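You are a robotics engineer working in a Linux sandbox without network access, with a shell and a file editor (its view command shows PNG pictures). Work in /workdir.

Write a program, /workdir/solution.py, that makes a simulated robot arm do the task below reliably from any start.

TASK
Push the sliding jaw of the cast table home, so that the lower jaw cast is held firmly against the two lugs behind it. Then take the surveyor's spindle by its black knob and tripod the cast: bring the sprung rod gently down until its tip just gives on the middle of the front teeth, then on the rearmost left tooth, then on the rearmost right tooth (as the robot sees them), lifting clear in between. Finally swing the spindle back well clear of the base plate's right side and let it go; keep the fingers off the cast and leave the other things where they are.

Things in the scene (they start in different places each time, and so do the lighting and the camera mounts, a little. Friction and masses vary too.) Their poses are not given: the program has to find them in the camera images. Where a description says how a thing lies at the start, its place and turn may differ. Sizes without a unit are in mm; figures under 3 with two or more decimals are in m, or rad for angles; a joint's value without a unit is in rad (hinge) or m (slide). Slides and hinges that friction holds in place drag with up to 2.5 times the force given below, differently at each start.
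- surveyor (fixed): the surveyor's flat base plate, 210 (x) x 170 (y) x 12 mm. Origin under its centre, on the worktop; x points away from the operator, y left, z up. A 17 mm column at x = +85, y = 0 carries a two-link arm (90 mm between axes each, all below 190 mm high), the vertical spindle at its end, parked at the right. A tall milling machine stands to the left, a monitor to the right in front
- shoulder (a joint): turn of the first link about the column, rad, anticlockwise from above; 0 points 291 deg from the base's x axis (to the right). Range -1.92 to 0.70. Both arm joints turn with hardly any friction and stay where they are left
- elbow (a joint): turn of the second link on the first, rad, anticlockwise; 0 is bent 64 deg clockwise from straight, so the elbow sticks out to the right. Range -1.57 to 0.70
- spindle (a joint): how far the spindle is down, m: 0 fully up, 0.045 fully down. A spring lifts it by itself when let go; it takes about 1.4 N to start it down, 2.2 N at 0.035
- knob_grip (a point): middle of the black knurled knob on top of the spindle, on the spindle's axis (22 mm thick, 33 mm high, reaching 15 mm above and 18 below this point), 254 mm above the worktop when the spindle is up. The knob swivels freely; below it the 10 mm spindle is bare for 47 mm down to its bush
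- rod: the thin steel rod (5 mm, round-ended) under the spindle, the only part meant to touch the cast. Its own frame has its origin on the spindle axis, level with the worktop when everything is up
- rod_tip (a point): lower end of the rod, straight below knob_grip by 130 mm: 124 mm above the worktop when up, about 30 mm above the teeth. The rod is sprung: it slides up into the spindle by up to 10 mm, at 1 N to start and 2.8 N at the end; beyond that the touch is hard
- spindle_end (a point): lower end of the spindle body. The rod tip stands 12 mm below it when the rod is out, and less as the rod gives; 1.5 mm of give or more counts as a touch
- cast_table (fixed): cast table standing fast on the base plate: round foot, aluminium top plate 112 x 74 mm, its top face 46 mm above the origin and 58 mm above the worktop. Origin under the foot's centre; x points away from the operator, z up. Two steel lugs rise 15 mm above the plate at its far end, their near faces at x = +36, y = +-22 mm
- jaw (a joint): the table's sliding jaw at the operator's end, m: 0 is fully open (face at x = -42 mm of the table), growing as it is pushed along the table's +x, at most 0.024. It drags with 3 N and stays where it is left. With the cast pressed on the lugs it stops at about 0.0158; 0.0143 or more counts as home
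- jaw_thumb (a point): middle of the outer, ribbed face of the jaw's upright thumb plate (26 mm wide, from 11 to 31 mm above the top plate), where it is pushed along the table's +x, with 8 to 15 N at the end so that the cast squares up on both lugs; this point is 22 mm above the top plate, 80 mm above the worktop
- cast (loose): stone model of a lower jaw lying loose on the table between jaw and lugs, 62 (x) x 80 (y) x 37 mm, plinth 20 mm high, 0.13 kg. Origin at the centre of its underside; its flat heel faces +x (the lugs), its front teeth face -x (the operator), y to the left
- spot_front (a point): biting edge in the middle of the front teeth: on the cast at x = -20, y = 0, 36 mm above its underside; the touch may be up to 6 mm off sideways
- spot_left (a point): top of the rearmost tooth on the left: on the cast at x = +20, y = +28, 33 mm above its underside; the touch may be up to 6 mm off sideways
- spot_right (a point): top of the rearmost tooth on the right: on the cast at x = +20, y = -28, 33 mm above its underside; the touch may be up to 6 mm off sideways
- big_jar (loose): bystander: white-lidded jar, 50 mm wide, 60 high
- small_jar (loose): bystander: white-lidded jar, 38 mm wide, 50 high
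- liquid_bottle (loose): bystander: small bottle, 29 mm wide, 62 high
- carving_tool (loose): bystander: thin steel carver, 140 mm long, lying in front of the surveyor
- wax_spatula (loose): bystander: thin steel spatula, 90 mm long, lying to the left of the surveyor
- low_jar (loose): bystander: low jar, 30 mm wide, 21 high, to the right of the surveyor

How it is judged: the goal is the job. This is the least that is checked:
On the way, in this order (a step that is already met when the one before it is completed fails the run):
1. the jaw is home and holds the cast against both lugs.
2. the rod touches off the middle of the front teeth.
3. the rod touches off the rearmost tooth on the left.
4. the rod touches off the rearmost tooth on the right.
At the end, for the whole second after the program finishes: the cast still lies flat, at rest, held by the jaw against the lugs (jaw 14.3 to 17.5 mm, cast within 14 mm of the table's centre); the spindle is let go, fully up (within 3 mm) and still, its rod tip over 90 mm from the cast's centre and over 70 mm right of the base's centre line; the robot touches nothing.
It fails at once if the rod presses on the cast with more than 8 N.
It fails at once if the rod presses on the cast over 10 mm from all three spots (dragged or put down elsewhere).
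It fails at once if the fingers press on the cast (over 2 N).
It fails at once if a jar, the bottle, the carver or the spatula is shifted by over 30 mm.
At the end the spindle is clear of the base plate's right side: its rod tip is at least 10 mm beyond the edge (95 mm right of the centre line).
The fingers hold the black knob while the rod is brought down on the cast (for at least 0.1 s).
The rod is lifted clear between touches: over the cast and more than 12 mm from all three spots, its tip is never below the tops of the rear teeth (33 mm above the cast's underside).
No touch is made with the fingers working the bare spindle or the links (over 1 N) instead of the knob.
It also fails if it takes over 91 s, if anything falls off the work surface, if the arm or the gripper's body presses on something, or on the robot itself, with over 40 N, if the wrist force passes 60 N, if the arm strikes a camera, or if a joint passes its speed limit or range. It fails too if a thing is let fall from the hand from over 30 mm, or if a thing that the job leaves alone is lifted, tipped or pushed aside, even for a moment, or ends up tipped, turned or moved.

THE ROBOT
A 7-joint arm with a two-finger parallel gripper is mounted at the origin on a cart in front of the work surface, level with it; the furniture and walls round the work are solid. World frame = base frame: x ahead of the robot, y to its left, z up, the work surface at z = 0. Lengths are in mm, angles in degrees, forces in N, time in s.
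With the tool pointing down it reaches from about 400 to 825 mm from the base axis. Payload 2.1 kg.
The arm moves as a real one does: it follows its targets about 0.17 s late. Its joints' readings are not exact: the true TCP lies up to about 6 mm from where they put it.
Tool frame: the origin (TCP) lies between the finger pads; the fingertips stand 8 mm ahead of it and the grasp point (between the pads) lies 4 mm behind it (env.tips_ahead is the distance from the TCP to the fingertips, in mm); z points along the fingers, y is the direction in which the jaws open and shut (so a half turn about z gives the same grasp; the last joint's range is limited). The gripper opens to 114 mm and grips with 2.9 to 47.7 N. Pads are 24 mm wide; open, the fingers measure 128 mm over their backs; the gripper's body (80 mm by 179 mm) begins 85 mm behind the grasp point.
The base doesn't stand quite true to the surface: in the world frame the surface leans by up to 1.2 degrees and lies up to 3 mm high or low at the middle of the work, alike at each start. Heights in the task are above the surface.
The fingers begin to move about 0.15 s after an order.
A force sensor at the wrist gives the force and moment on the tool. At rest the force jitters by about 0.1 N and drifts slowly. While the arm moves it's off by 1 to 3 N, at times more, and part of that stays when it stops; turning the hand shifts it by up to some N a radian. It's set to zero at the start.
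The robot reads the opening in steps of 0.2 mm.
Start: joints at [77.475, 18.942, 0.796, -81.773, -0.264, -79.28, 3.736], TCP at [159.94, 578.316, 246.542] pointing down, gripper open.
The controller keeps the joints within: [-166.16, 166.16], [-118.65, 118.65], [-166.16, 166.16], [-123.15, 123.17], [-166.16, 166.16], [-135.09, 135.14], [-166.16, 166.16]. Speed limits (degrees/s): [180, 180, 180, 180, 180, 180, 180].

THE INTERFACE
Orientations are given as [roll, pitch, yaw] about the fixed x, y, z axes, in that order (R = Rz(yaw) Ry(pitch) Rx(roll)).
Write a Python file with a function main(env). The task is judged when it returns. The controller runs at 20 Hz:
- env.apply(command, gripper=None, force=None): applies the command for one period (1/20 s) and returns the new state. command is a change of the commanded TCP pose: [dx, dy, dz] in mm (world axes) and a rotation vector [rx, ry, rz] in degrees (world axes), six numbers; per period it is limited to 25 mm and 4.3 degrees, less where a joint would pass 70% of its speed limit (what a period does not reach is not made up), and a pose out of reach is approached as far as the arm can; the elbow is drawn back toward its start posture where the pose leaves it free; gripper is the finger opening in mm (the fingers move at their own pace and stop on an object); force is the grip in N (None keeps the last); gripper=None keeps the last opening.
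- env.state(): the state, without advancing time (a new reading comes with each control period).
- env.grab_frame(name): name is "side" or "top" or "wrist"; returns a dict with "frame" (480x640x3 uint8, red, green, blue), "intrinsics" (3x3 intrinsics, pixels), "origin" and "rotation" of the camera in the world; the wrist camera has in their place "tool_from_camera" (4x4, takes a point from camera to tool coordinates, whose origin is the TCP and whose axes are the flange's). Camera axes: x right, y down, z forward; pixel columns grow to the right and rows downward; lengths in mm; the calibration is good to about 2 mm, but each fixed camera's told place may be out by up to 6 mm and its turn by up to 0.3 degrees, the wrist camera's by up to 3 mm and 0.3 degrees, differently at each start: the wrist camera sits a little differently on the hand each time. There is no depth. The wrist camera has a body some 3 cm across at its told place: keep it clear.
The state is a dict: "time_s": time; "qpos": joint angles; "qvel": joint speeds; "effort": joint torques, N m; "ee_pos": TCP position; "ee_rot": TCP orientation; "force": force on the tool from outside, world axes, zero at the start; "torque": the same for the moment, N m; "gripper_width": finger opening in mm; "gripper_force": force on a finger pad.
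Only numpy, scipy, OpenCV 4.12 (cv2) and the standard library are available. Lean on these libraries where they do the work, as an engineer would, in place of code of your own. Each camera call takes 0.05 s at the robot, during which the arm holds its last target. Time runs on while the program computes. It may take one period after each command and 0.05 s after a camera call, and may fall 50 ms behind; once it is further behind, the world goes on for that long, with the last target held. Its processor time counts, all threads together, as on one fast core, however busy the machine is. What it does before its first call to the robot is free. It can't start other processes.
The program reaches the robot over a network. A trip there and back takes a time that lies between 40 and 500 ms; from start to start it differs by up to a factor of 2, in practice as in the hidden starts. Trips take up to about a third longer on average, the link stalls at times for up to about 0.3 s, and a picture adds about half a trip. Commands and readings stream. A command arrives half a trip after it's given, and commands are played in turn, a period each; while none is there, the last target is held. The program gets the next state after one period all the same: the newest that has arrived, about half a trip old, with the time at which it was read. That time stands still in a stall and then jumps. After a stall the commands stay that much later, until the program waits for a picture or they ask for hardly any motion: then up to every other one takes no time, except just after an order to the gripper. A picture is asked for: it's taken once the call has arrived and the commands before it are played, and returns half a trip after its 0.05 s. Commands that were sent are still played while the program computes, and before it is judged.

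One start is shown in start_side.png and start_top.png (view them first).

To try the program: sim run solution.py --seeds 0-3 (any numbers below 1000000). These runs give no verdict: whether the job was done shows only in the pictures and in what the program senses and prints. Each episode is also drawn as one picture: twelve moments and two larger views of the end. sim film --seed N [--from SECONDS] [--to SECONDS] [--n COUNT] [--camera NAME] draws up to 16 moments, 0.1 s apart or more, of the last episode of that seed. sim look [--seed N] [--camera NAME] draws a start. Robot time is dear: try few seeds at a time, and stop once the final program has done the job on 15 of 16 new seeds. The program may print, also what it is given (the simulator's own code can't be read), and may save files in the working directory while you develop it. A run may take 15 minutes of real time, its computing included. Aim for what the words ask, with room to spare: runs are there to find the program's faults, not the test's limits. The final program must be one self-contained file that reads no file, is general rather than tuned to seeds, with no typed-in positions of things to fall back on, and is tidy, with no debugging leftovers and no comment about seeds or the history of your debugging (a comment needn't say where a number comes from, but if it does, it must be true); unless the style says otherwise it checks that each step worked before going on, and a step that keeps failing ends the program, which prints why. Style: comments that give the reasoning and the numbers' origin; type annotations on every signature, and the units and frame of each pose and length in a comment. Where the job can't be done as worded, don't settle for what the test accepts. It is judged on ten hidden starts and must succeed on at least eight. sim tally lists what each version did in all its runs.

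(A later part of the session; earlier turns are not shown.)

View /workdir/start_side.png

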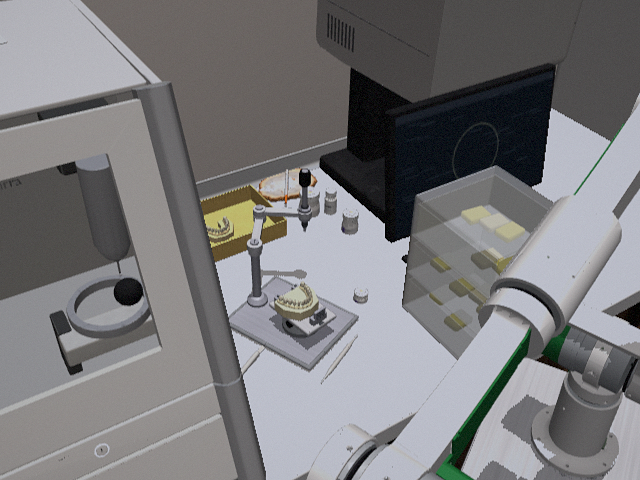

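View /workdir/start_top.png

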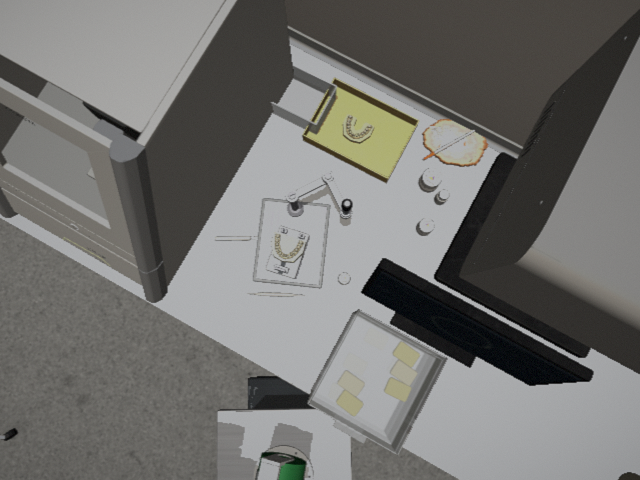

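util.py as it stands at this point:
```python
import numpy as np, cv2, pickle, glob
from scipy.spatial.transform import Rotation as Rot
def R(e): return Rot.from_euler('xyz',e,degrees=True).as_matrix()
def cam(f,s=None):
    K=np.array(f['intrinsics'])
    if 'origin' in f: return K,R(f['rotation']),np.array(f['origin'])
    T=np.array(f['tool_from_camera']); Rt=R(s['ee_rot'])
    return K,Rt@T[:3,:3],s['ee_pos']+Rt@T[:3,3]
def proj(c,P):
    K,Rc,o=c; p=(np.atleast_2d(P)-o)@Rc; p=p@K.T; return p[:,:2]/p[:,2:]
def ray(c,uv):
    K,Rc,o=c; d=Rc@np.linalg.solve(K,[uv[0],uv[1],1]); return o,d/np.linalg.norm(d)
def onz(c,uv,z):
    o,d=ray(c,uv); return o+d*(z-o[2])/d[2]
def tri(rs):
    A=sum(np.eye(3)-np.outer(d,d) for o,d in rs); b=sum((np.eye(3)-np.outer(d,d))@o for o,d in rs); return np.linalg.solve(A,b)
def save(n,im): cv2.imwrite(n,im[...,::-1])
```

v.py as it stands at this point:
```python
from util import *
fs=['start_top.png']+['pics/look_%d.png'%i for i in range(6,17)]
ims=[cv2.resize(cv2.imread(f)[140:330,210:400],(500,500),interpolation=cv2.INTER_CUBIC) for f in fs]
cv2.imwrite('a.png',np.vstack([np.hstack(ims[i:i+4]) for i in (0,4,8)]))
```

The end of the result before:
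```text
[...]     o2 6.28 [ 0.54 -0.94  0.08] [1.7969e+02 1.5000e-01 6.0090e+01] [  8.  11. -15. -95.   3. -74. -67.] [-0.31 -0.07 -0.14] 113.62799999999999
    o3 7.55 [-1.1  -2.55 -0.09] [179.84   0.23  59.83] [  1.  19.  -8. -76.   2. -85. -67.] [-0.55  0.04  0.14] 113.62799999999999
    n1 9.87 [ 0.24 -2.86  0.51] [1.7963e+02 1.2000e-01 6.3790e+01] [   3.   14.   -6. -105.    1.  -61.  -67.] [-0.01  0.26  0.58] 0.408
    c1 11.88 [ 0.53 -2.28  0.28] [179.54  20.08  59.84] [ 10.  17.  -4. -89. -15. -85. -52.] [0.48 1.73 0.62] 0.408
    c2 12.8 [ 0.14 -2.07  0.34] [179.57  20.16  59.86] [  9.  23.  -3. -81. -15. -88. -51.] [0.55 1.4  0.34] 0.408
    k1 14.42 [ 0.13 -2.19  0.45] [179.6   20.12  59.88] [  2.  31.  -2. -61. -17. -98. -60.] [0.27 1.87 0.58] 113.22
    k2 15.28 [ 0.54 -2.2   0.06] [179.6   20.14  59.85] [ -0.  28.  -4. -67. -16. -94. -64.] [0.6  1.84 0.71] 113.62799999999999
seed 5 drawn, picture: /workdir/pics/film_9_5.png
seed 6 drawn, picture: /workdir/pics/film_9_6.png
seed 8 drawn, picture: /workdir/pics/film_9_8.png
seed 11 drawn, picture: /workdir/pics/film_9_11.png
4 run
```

```bash
cd /workdir; cat > v.py <<'E'
from util import *
fs=sorted(glob.glob('d/p2*'));print(fs)
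Ps=[pickle.load(open(f,'rb'))[0] for f in fs]
save('a.png',np.vstack([np.hstack([p['wrist']['frame'][:390,60:560] for p in P[1:5]]) for P in Ps]))
save('b.png',np.vstack([np.hstack([p['wrist']['frame'][:390,60:560] for p in P[5:9]]) for P in Ps]))
P,L=pickle.load(open(fs[0],'rb'))
for p,s in L[:130]: print(round(s['time_s'],2),(s['ee_pos']-p).round(2),s['ee_pos'].round(2),abs(s['qvel']).max().round(2))
E
python3 v.py | awk 'NR<8||NR>40'
```

View /workdir/a.png

View /workdir/b.png

```text
['d/p2_1456.pkl_347', 'd/p2_1477.pkl_345', 'd/p2_1485.pkl_347', 'd/p2_1486.pkl_354']
0.55 [-0.14  0.54 -0.18] [155.97 580.5  246.21] 0.36
0.6 [-1.2   2.43 -0.75] [155.99 580.51 246.22] 0.45
0.65 [-3.13  5.59 -1.65] [155.84 580.52 246.3 ] 0.66
0.7 [-5.35  9.86 -2.45] [156.1  580.42 246.87] 1.81
0.75 [-7.77 14.93 -2.86] [156.85 579.91 248.18] 3.49
0.8 [-9.76 19.67 -3.53] [158.67 577.91 249.61] 5.62
2.5 [-7.69  7.51 -4.94] [391.95 158.14 374.87] 16.97
2.55 [-4.78  2.89 -3.36] [395.22 152.89 376.64] 14.41
2.6 [-2.01 -0.44 -1.95] [397.99 149.56 378.05] 12.0
2.65 [ 0.2  -3.24 -1.  ] [400.2  146.76 379.  ] 10.34
2.7 [ 1.62 -4.47 -0.39] [401.62 145.53 379.61] 8.22
2.75 [ 2.44 -4.48 -0.09] [402.44 145.52 379.91] 7.02
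2.8 [ 2.92 -4.1   0.04] [402.92 145.9  380.04] 6.59
2.85 [ 3.21 -3.6   0.11] [403.21 146.4  380.11] 6.47
2.9 [ 3.35 -3.1   0.12] [403.35 146.9  380.12] 6.39
2.95 [ 3.48 -2.5   0.13] [403.48 147.5  380.13] 5.82
3.0 [ 3.58 -1.84  0.12] [403.58 148.16 380.12] 5.83
3.05 [ 3.67 -1.17  0.14] [403.67 148.83 380.14] 5.61
3.1 [ 3.77 -0.46  0.18] [403.77 149.54 380.18] 7.02
3.15 [3.95 0.17 0.18] [403.95 150.17 380.18] 6.93
3.2 [-0.15  0.98  0.53] [404.08 150.77 380.37] 6.98
3.25 [-0.97  2.73  1.87] [404.13 151.35 380.7 ] 5.04
3.3 [-2.07  4.45  3.8 ] [404.46 151.14 380.94] 5.88
3.35 [-3.61  5.88  6.  ] [404.91 149.9  380.81] 6.49
3.4 [-5.49  7.88  8.2 ] [405.55 148.51 380.03] 6.97
3.45 [-7.54 10.05 10.53] [406.54 146.6  378.8 ] 8.08
3.5 [-9.67 12.12 13.23] [407.92 143.93 377.35] 9.14
3.55 [-11.67  14.17  15.95] [409.89 140.63 375.39] 10.42
3.6 [-13.69  16.97  18.14] [412.27 137.52 372.4 ] 11.44
3.65 [-15.56  19.95  20.  ] [415.17 134.08 368.65] 13.05
3.7 [-17.13  22.05  21.65] [418.7  129.31 364.29] 14.94
3.75 [-18.5   23.8   23.15] [422.73 123.79 359.44] 15.86
3.8 [-19.7   25.38  24.45] [427.16 117.79 354.1 ] 17.23
3.85 [-20.75  26.75  25.63] [431.93 111.32 348.42] 18.87
3.9 [-21.63  28.    26.68] [437.   104.55 342.45] 19.88
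3.95 [-22.31  28.99  27.52] [442.37  97.42 336.18] 20.98
4.0 [-22.81  29.73  28.13] [447.94  89.99 329.65] 21.85
4.05 [-23.11  30.16  28.5 ] [453.68  82.29 322.9 ] 22.22
4.1 [-23.19  30.31  28.6 ] [459.56  74.42 315.99] 22.57
4.15 [-23.06  30.15  28.47] [465.5   66.42 309.  ] 22.42
4.2 [-22.73  29.71  28.06] [471.47  58.4  301.96] 22.36
4.25 [-22.2   28.93  27.43] [477.39  50.36 294.97] 22.69
4.3 [-21.47  27.87  26.53] [483.23  42.43 288.07] 22.43
4.35 [-20.55  26.55  25.39] [488.92  34.69 281.3 ] 22.11
4.4 [-19.44  24.95  24.01] [494.42  27.17 274.76] 21.77
4.45 [-18.3   23.04  22.28] [499.53  19.91 268.34] 21.12
4.5 [-17.17  20.69  20.19] [504.18  12.83 262.11] 20.15
4.55 [-16.09  17.63  17.84] [508.29   5.68 256.19] 20.08
4.6 [-14.94  14.17  15.22] [511.97  -1.17 250.59] 19.9
4.65 [-13.68  10.21  12.39] [515.21  -7.8  245.43] 17.48
4.7 [-12.2    7.05   9.73] [518.12 -12.88 241.08] 14.57
4.75 [-9.75  4.97  7.37] [521.43 -16.12 237.71] 12.94
4.8 [-7.15  2.59  5.14] [524.33 -18.89 235.14] 11.02
4.85 [-4.81  0.46  3.18] [526.66 -21.03 233.18] 9.33
4.9 [-3.07 -1.    1.8 ] [528.41 -22.48 231.8 ] 7.43
4.95 [-1.89 -1.67  0.97] [529.58 -23.15 230.97] 6.01
5.0 [-1.11 -1.77  0.54] [530.37 -23.26 230.54] 5.55
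5.05 [-0.71 -1.92  0.33] [530.77 -23.41 230.33] 5.12
5.1 [-0.2  -2.02  0.08] [531.27 -23.51 230.08] 5.26
5.15 [ 0.21 -1.99 -0.13] [531.69 -23.47 229.87] 5.13
5.2 [ 0.59 -1.96 -0.34] [532.07 -23.45 229.66] 5.24
5.37 [ 2.61 -0.16  0.07] [533.03 -23.48 230.07] 2.66
5.42 [5.76 5.04 0.43] [533.14 -23.54 230.43] 2.11
5.47 [10.33 12.92  0.64] [533.06 -23.72 230.64] 2.36
5.52 [15.29 22.52  0.55] [532.3  -24.01 230.55] 4.51
5.57 [19.95 30.64  0.36] [530.89 -26.43 230.36] 10.46
5.62 [23.2  34.2   0.35] [528.43 -32.75 230.35] 14.32
5.67 [22.75 35.09  0.29] [523.32 -39.93 230.29] 17.13
5.72 [20.15 31.23  0.34] [517.68 -49.05 230.34] 19.05
5.77 [15.02 23.39  0.53] [511.49 -58.71 230.53] 17.79
5.82 [ 9.37 14.05  0.59] [505.84 -68.06 230.59] 17.54
5.87 [5.48 5.34 0.81] [501.96 -76.76 230.81] 11.14
5.92 [ 2.37 -0.9   0.99] [498.84 -83.01 230.99] 9.22
5.97 [ 0.68 -4.25  1.02] [497.15 -86.36 231.02] 6.23
6.02 [ 0.1  -4.65  0.82] [496.57 -86.76 230.82] 6.84
6.07 [ 0.36 -3.03  0.51] [496.84 -85.14 230.51] 11.08
6.12 [ 1.07 -0.22  0.15] [497.55 -82.32 230.15] 6.32
6.17 [1.07 1.09 0.05] [497.54 -81.02 230.05] 4.31
6.33 [-0.55 -1.51 -0.67] [496.9  -83.68 230.09] 2.75
6.38 [-3.53 -1.83 -2.9 ] [496.81 -84.17 230.13] 2.4
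6.43 [-8.09 -1.93 -6.54] [496.91 -84.55 230.14] 2.72
6.48 [-14.63  -1.59 -11.45] [496.62 -84.58 230.13] 6.06
6.53 [-21.21  -1.22 -15.7 ] [497.59 -84.66 231.8 ] 10.57
6.58 [-26.11  -1.05 -19.21] [501.21 -85.01 234.98] 17.49
6.63 [-30.12  -0.95 -22.25] [506.33 -85.46 239.09] 22.8
6.68 [-33.27  -0.86 -24.64] [512.51 -85.93 244.02] 27.86
6.73 [-35.12  -0.73 -26.13] [519.78 -86.34 249.69] 32.49
6.78 [-35.51  -0.66 -26.48] [527.92 -86.79 256.02] 35.86
6.83 [-34.44  -0.7  -25.72] [536.54 -87.28 262.7 ] 37.65
6.88 [-31.93  -0.83 -23.81] [545.3  -87.79 269.5 ] 38.02
6.93 [-28.08  -1.04 -20.87] [553.82 -88.28 276.1 ] 36.73
6.98 [-22.99  -1.34 -17.02] [561.79 -88.75 282.22] 33.73
7.03 [-16.57  -1.76 -12.44] [569.18 -89.23 287.56] 29.18
7.08 [-9.61 -2.19 -8.05] [576.15 -89.66 291.95] 23.01
7.13 [-4.96 -2.37 -4.79] [580.8  -89.84 295.21] 15.48
7.18 [-2.68 -2.51 -2.68] [583.07 -89.97 297.32] 10.07
7.23 [-1.41 -2.71 -1.39] [584.34 -90.17 298.61] 5.92
```

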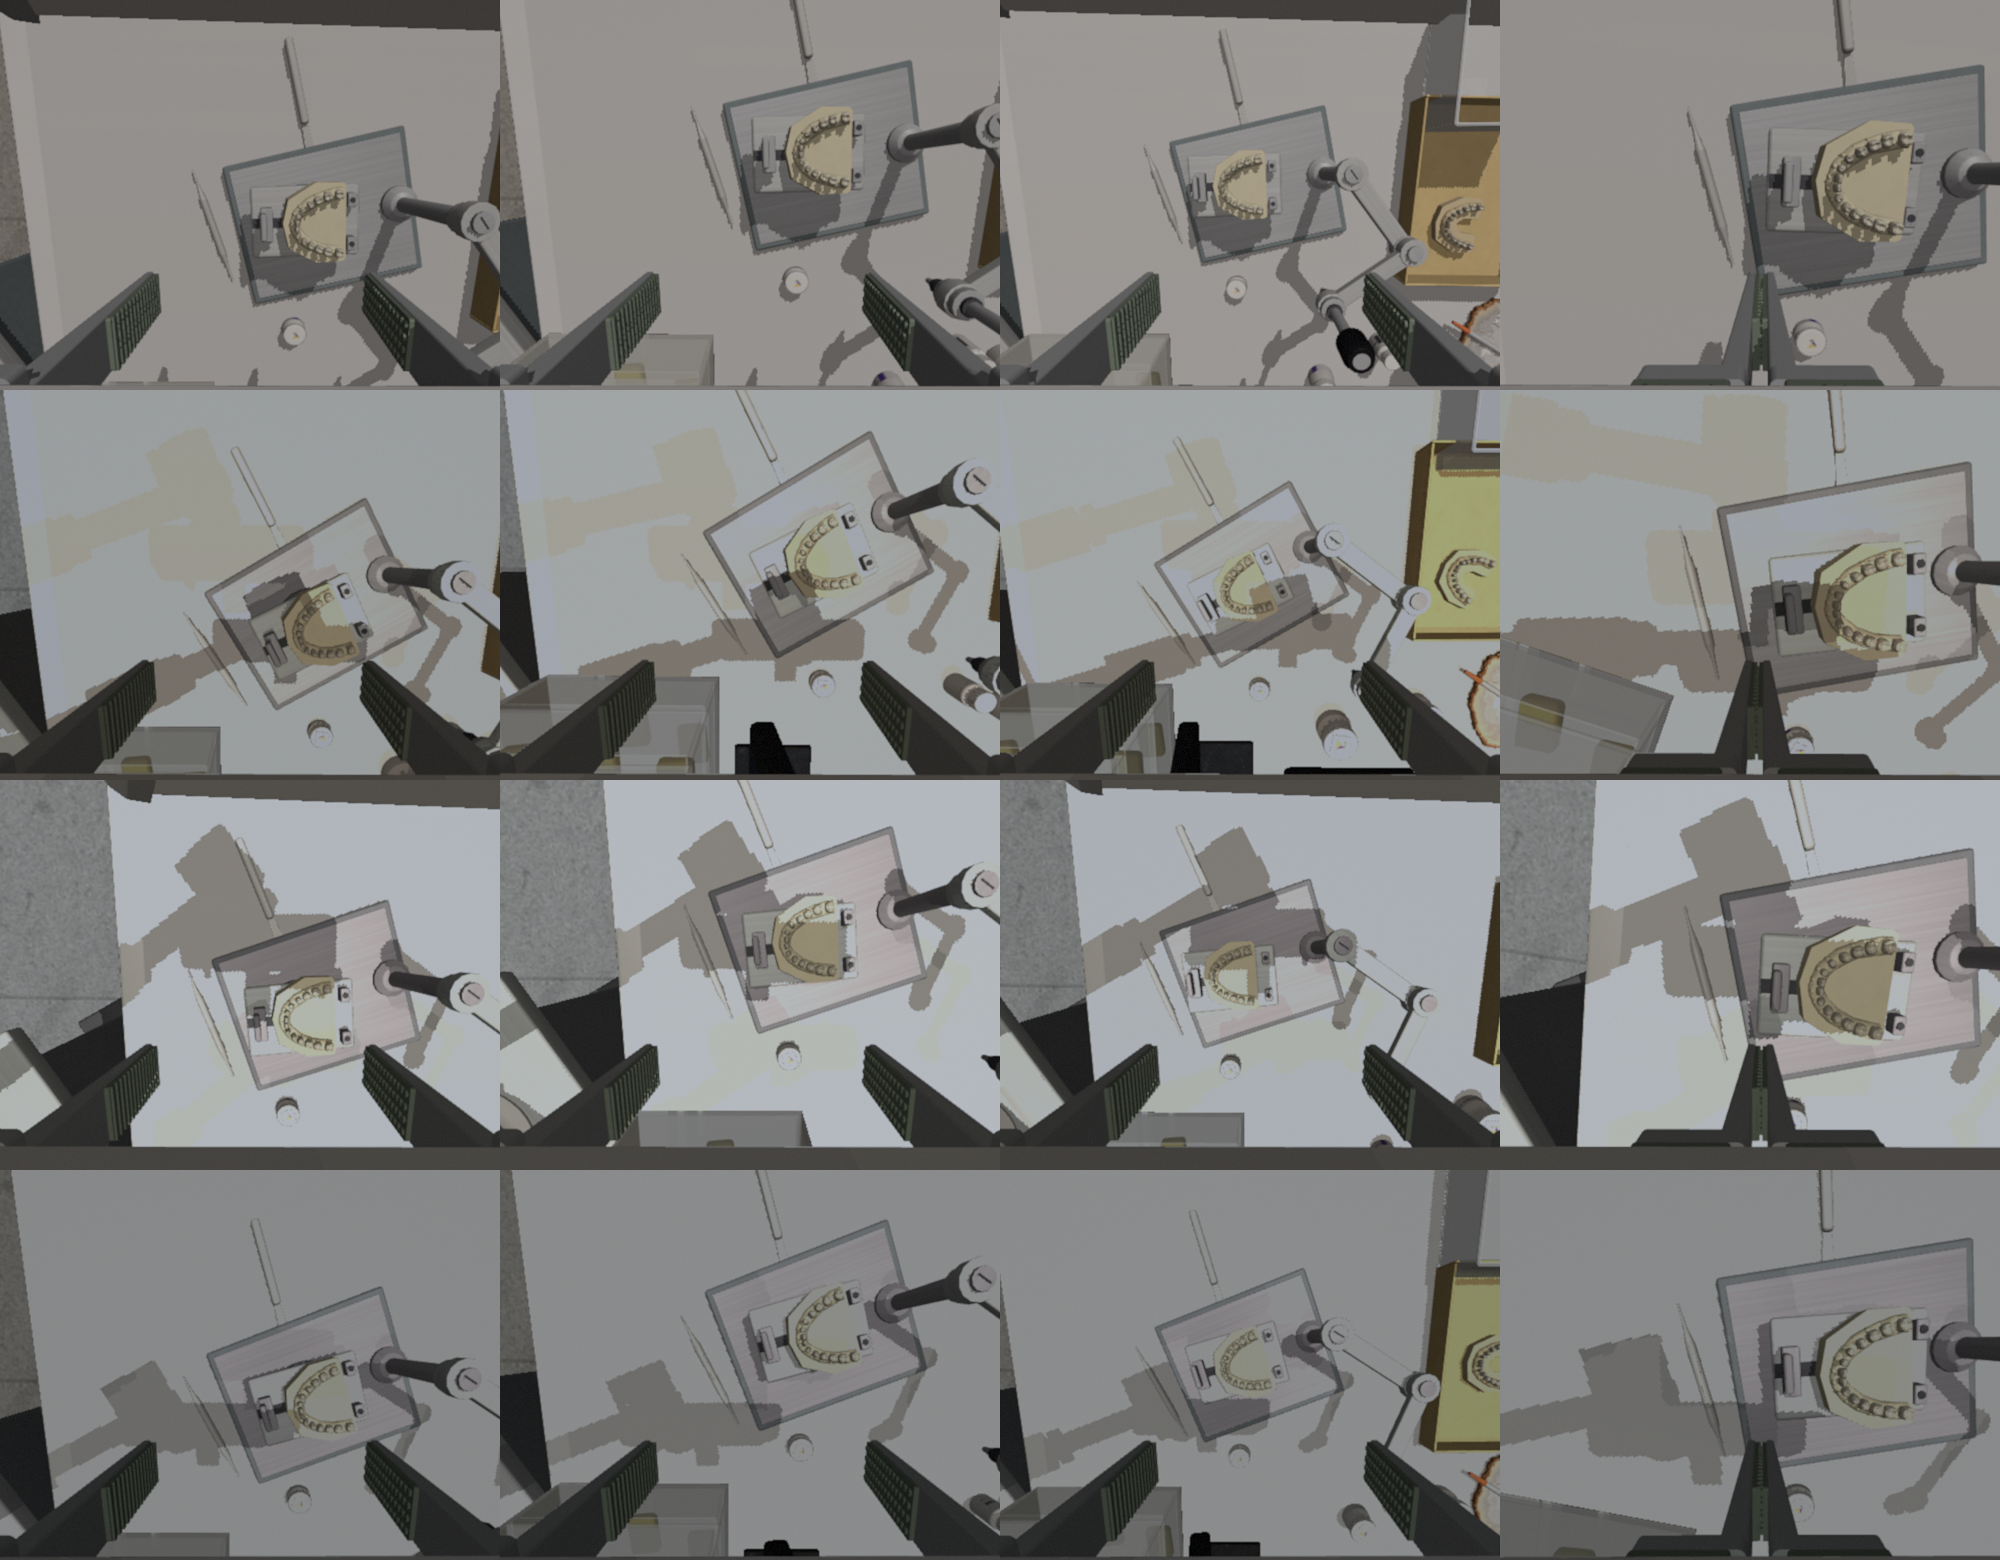

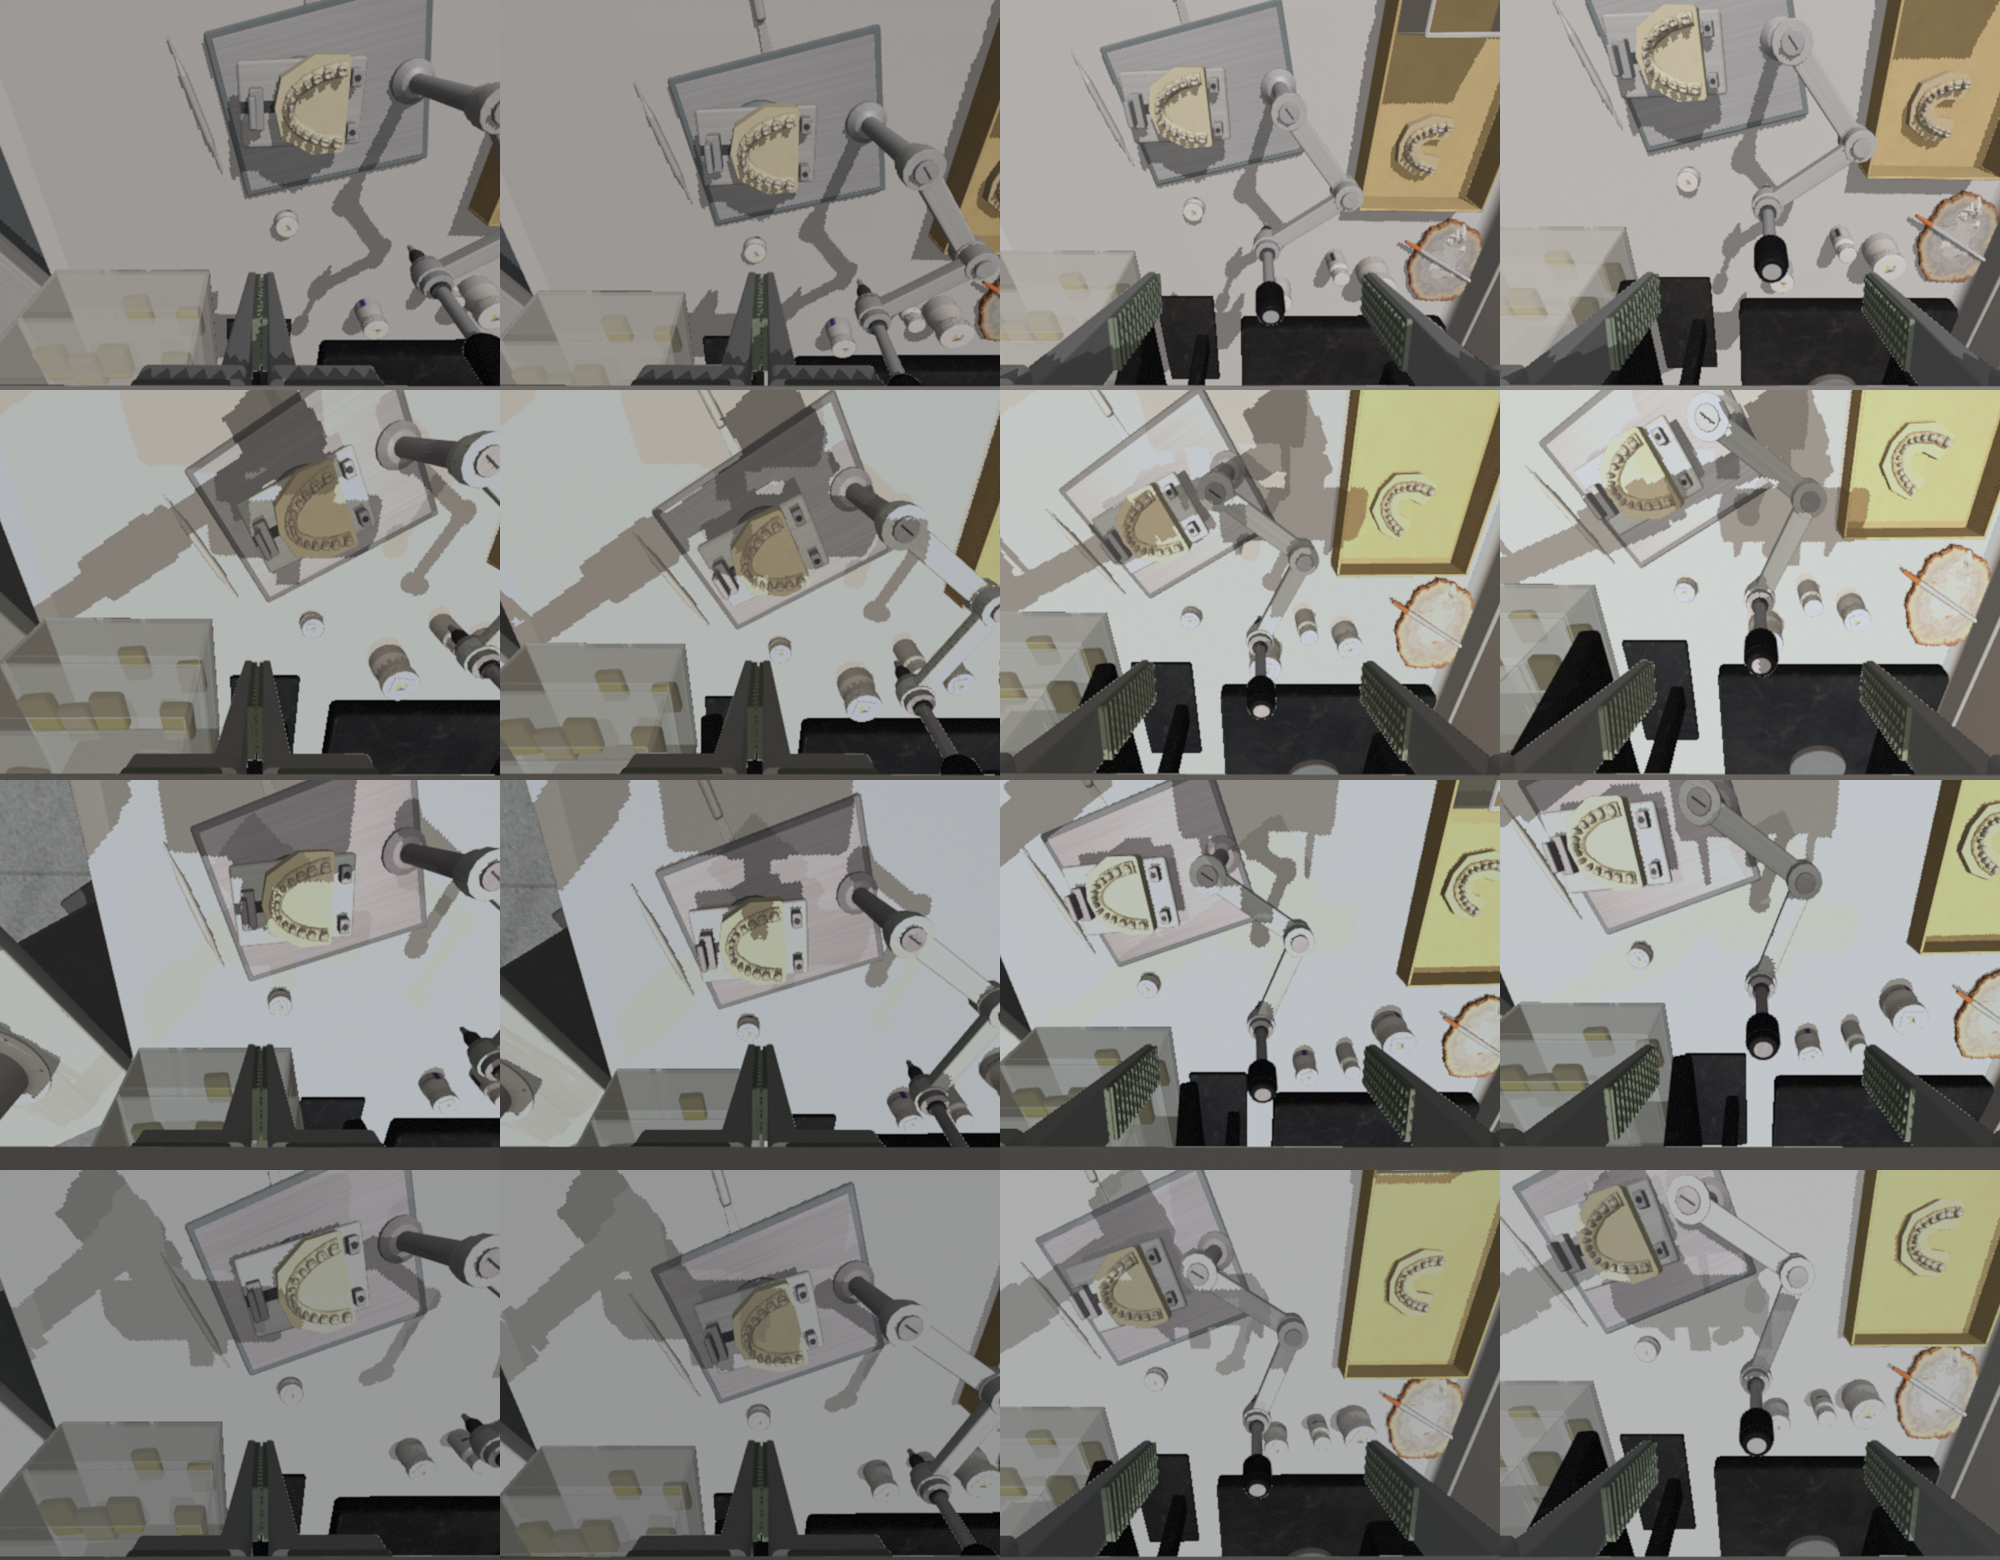

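```bash
cd /workdir; cat > v.py <<'E'
from util import *
fs=sorted(glob.glob('d/p2*'))
Ps=[pickle.load(open(f,'rb'))[0] for f in fs]
exec(open('lib.py').read()+open('coarse.py').read())
rows=[];rows2=[]
for P in Ps:
    b,yaw,*_=coarse(P[0]['top']); Rb=R([0,0,yaw]); r=[];r2=[]
    for p in P[2],P[3],P[4],P[5],P[6]:
        g=np.arange(-80,80,.4);X,Y=np.meshgrid(g,g); W=np.dstack([-Y-25,-X,X*0+68])@Rb.T+b
        uv=proj(cam(p['wrist'],p['s']),W.reshape(-1,3)).reshape(400,400,2).astype(np.float32)
        im=cv2.remap(p['wrist']['frame'],uv,None,cv2.INTER_CUBIC); f=np.log(im.astype(np.float32)+5)
        c=(f[...,0]+f[...,1])/2-f[...,2]; r.append(im); r2.append(np.clip((c+.1)*500,0,255).astype(np.uint8))
    rows.append(np.hstack(r));rows2.append(np.hstack(r2))
save('a.png',np.vstack(rows));cv2.imwrite('b.png',np.vstack(rows2))
E
python3 v.py
```

View /workdir/a.png

View /workdir/b.png

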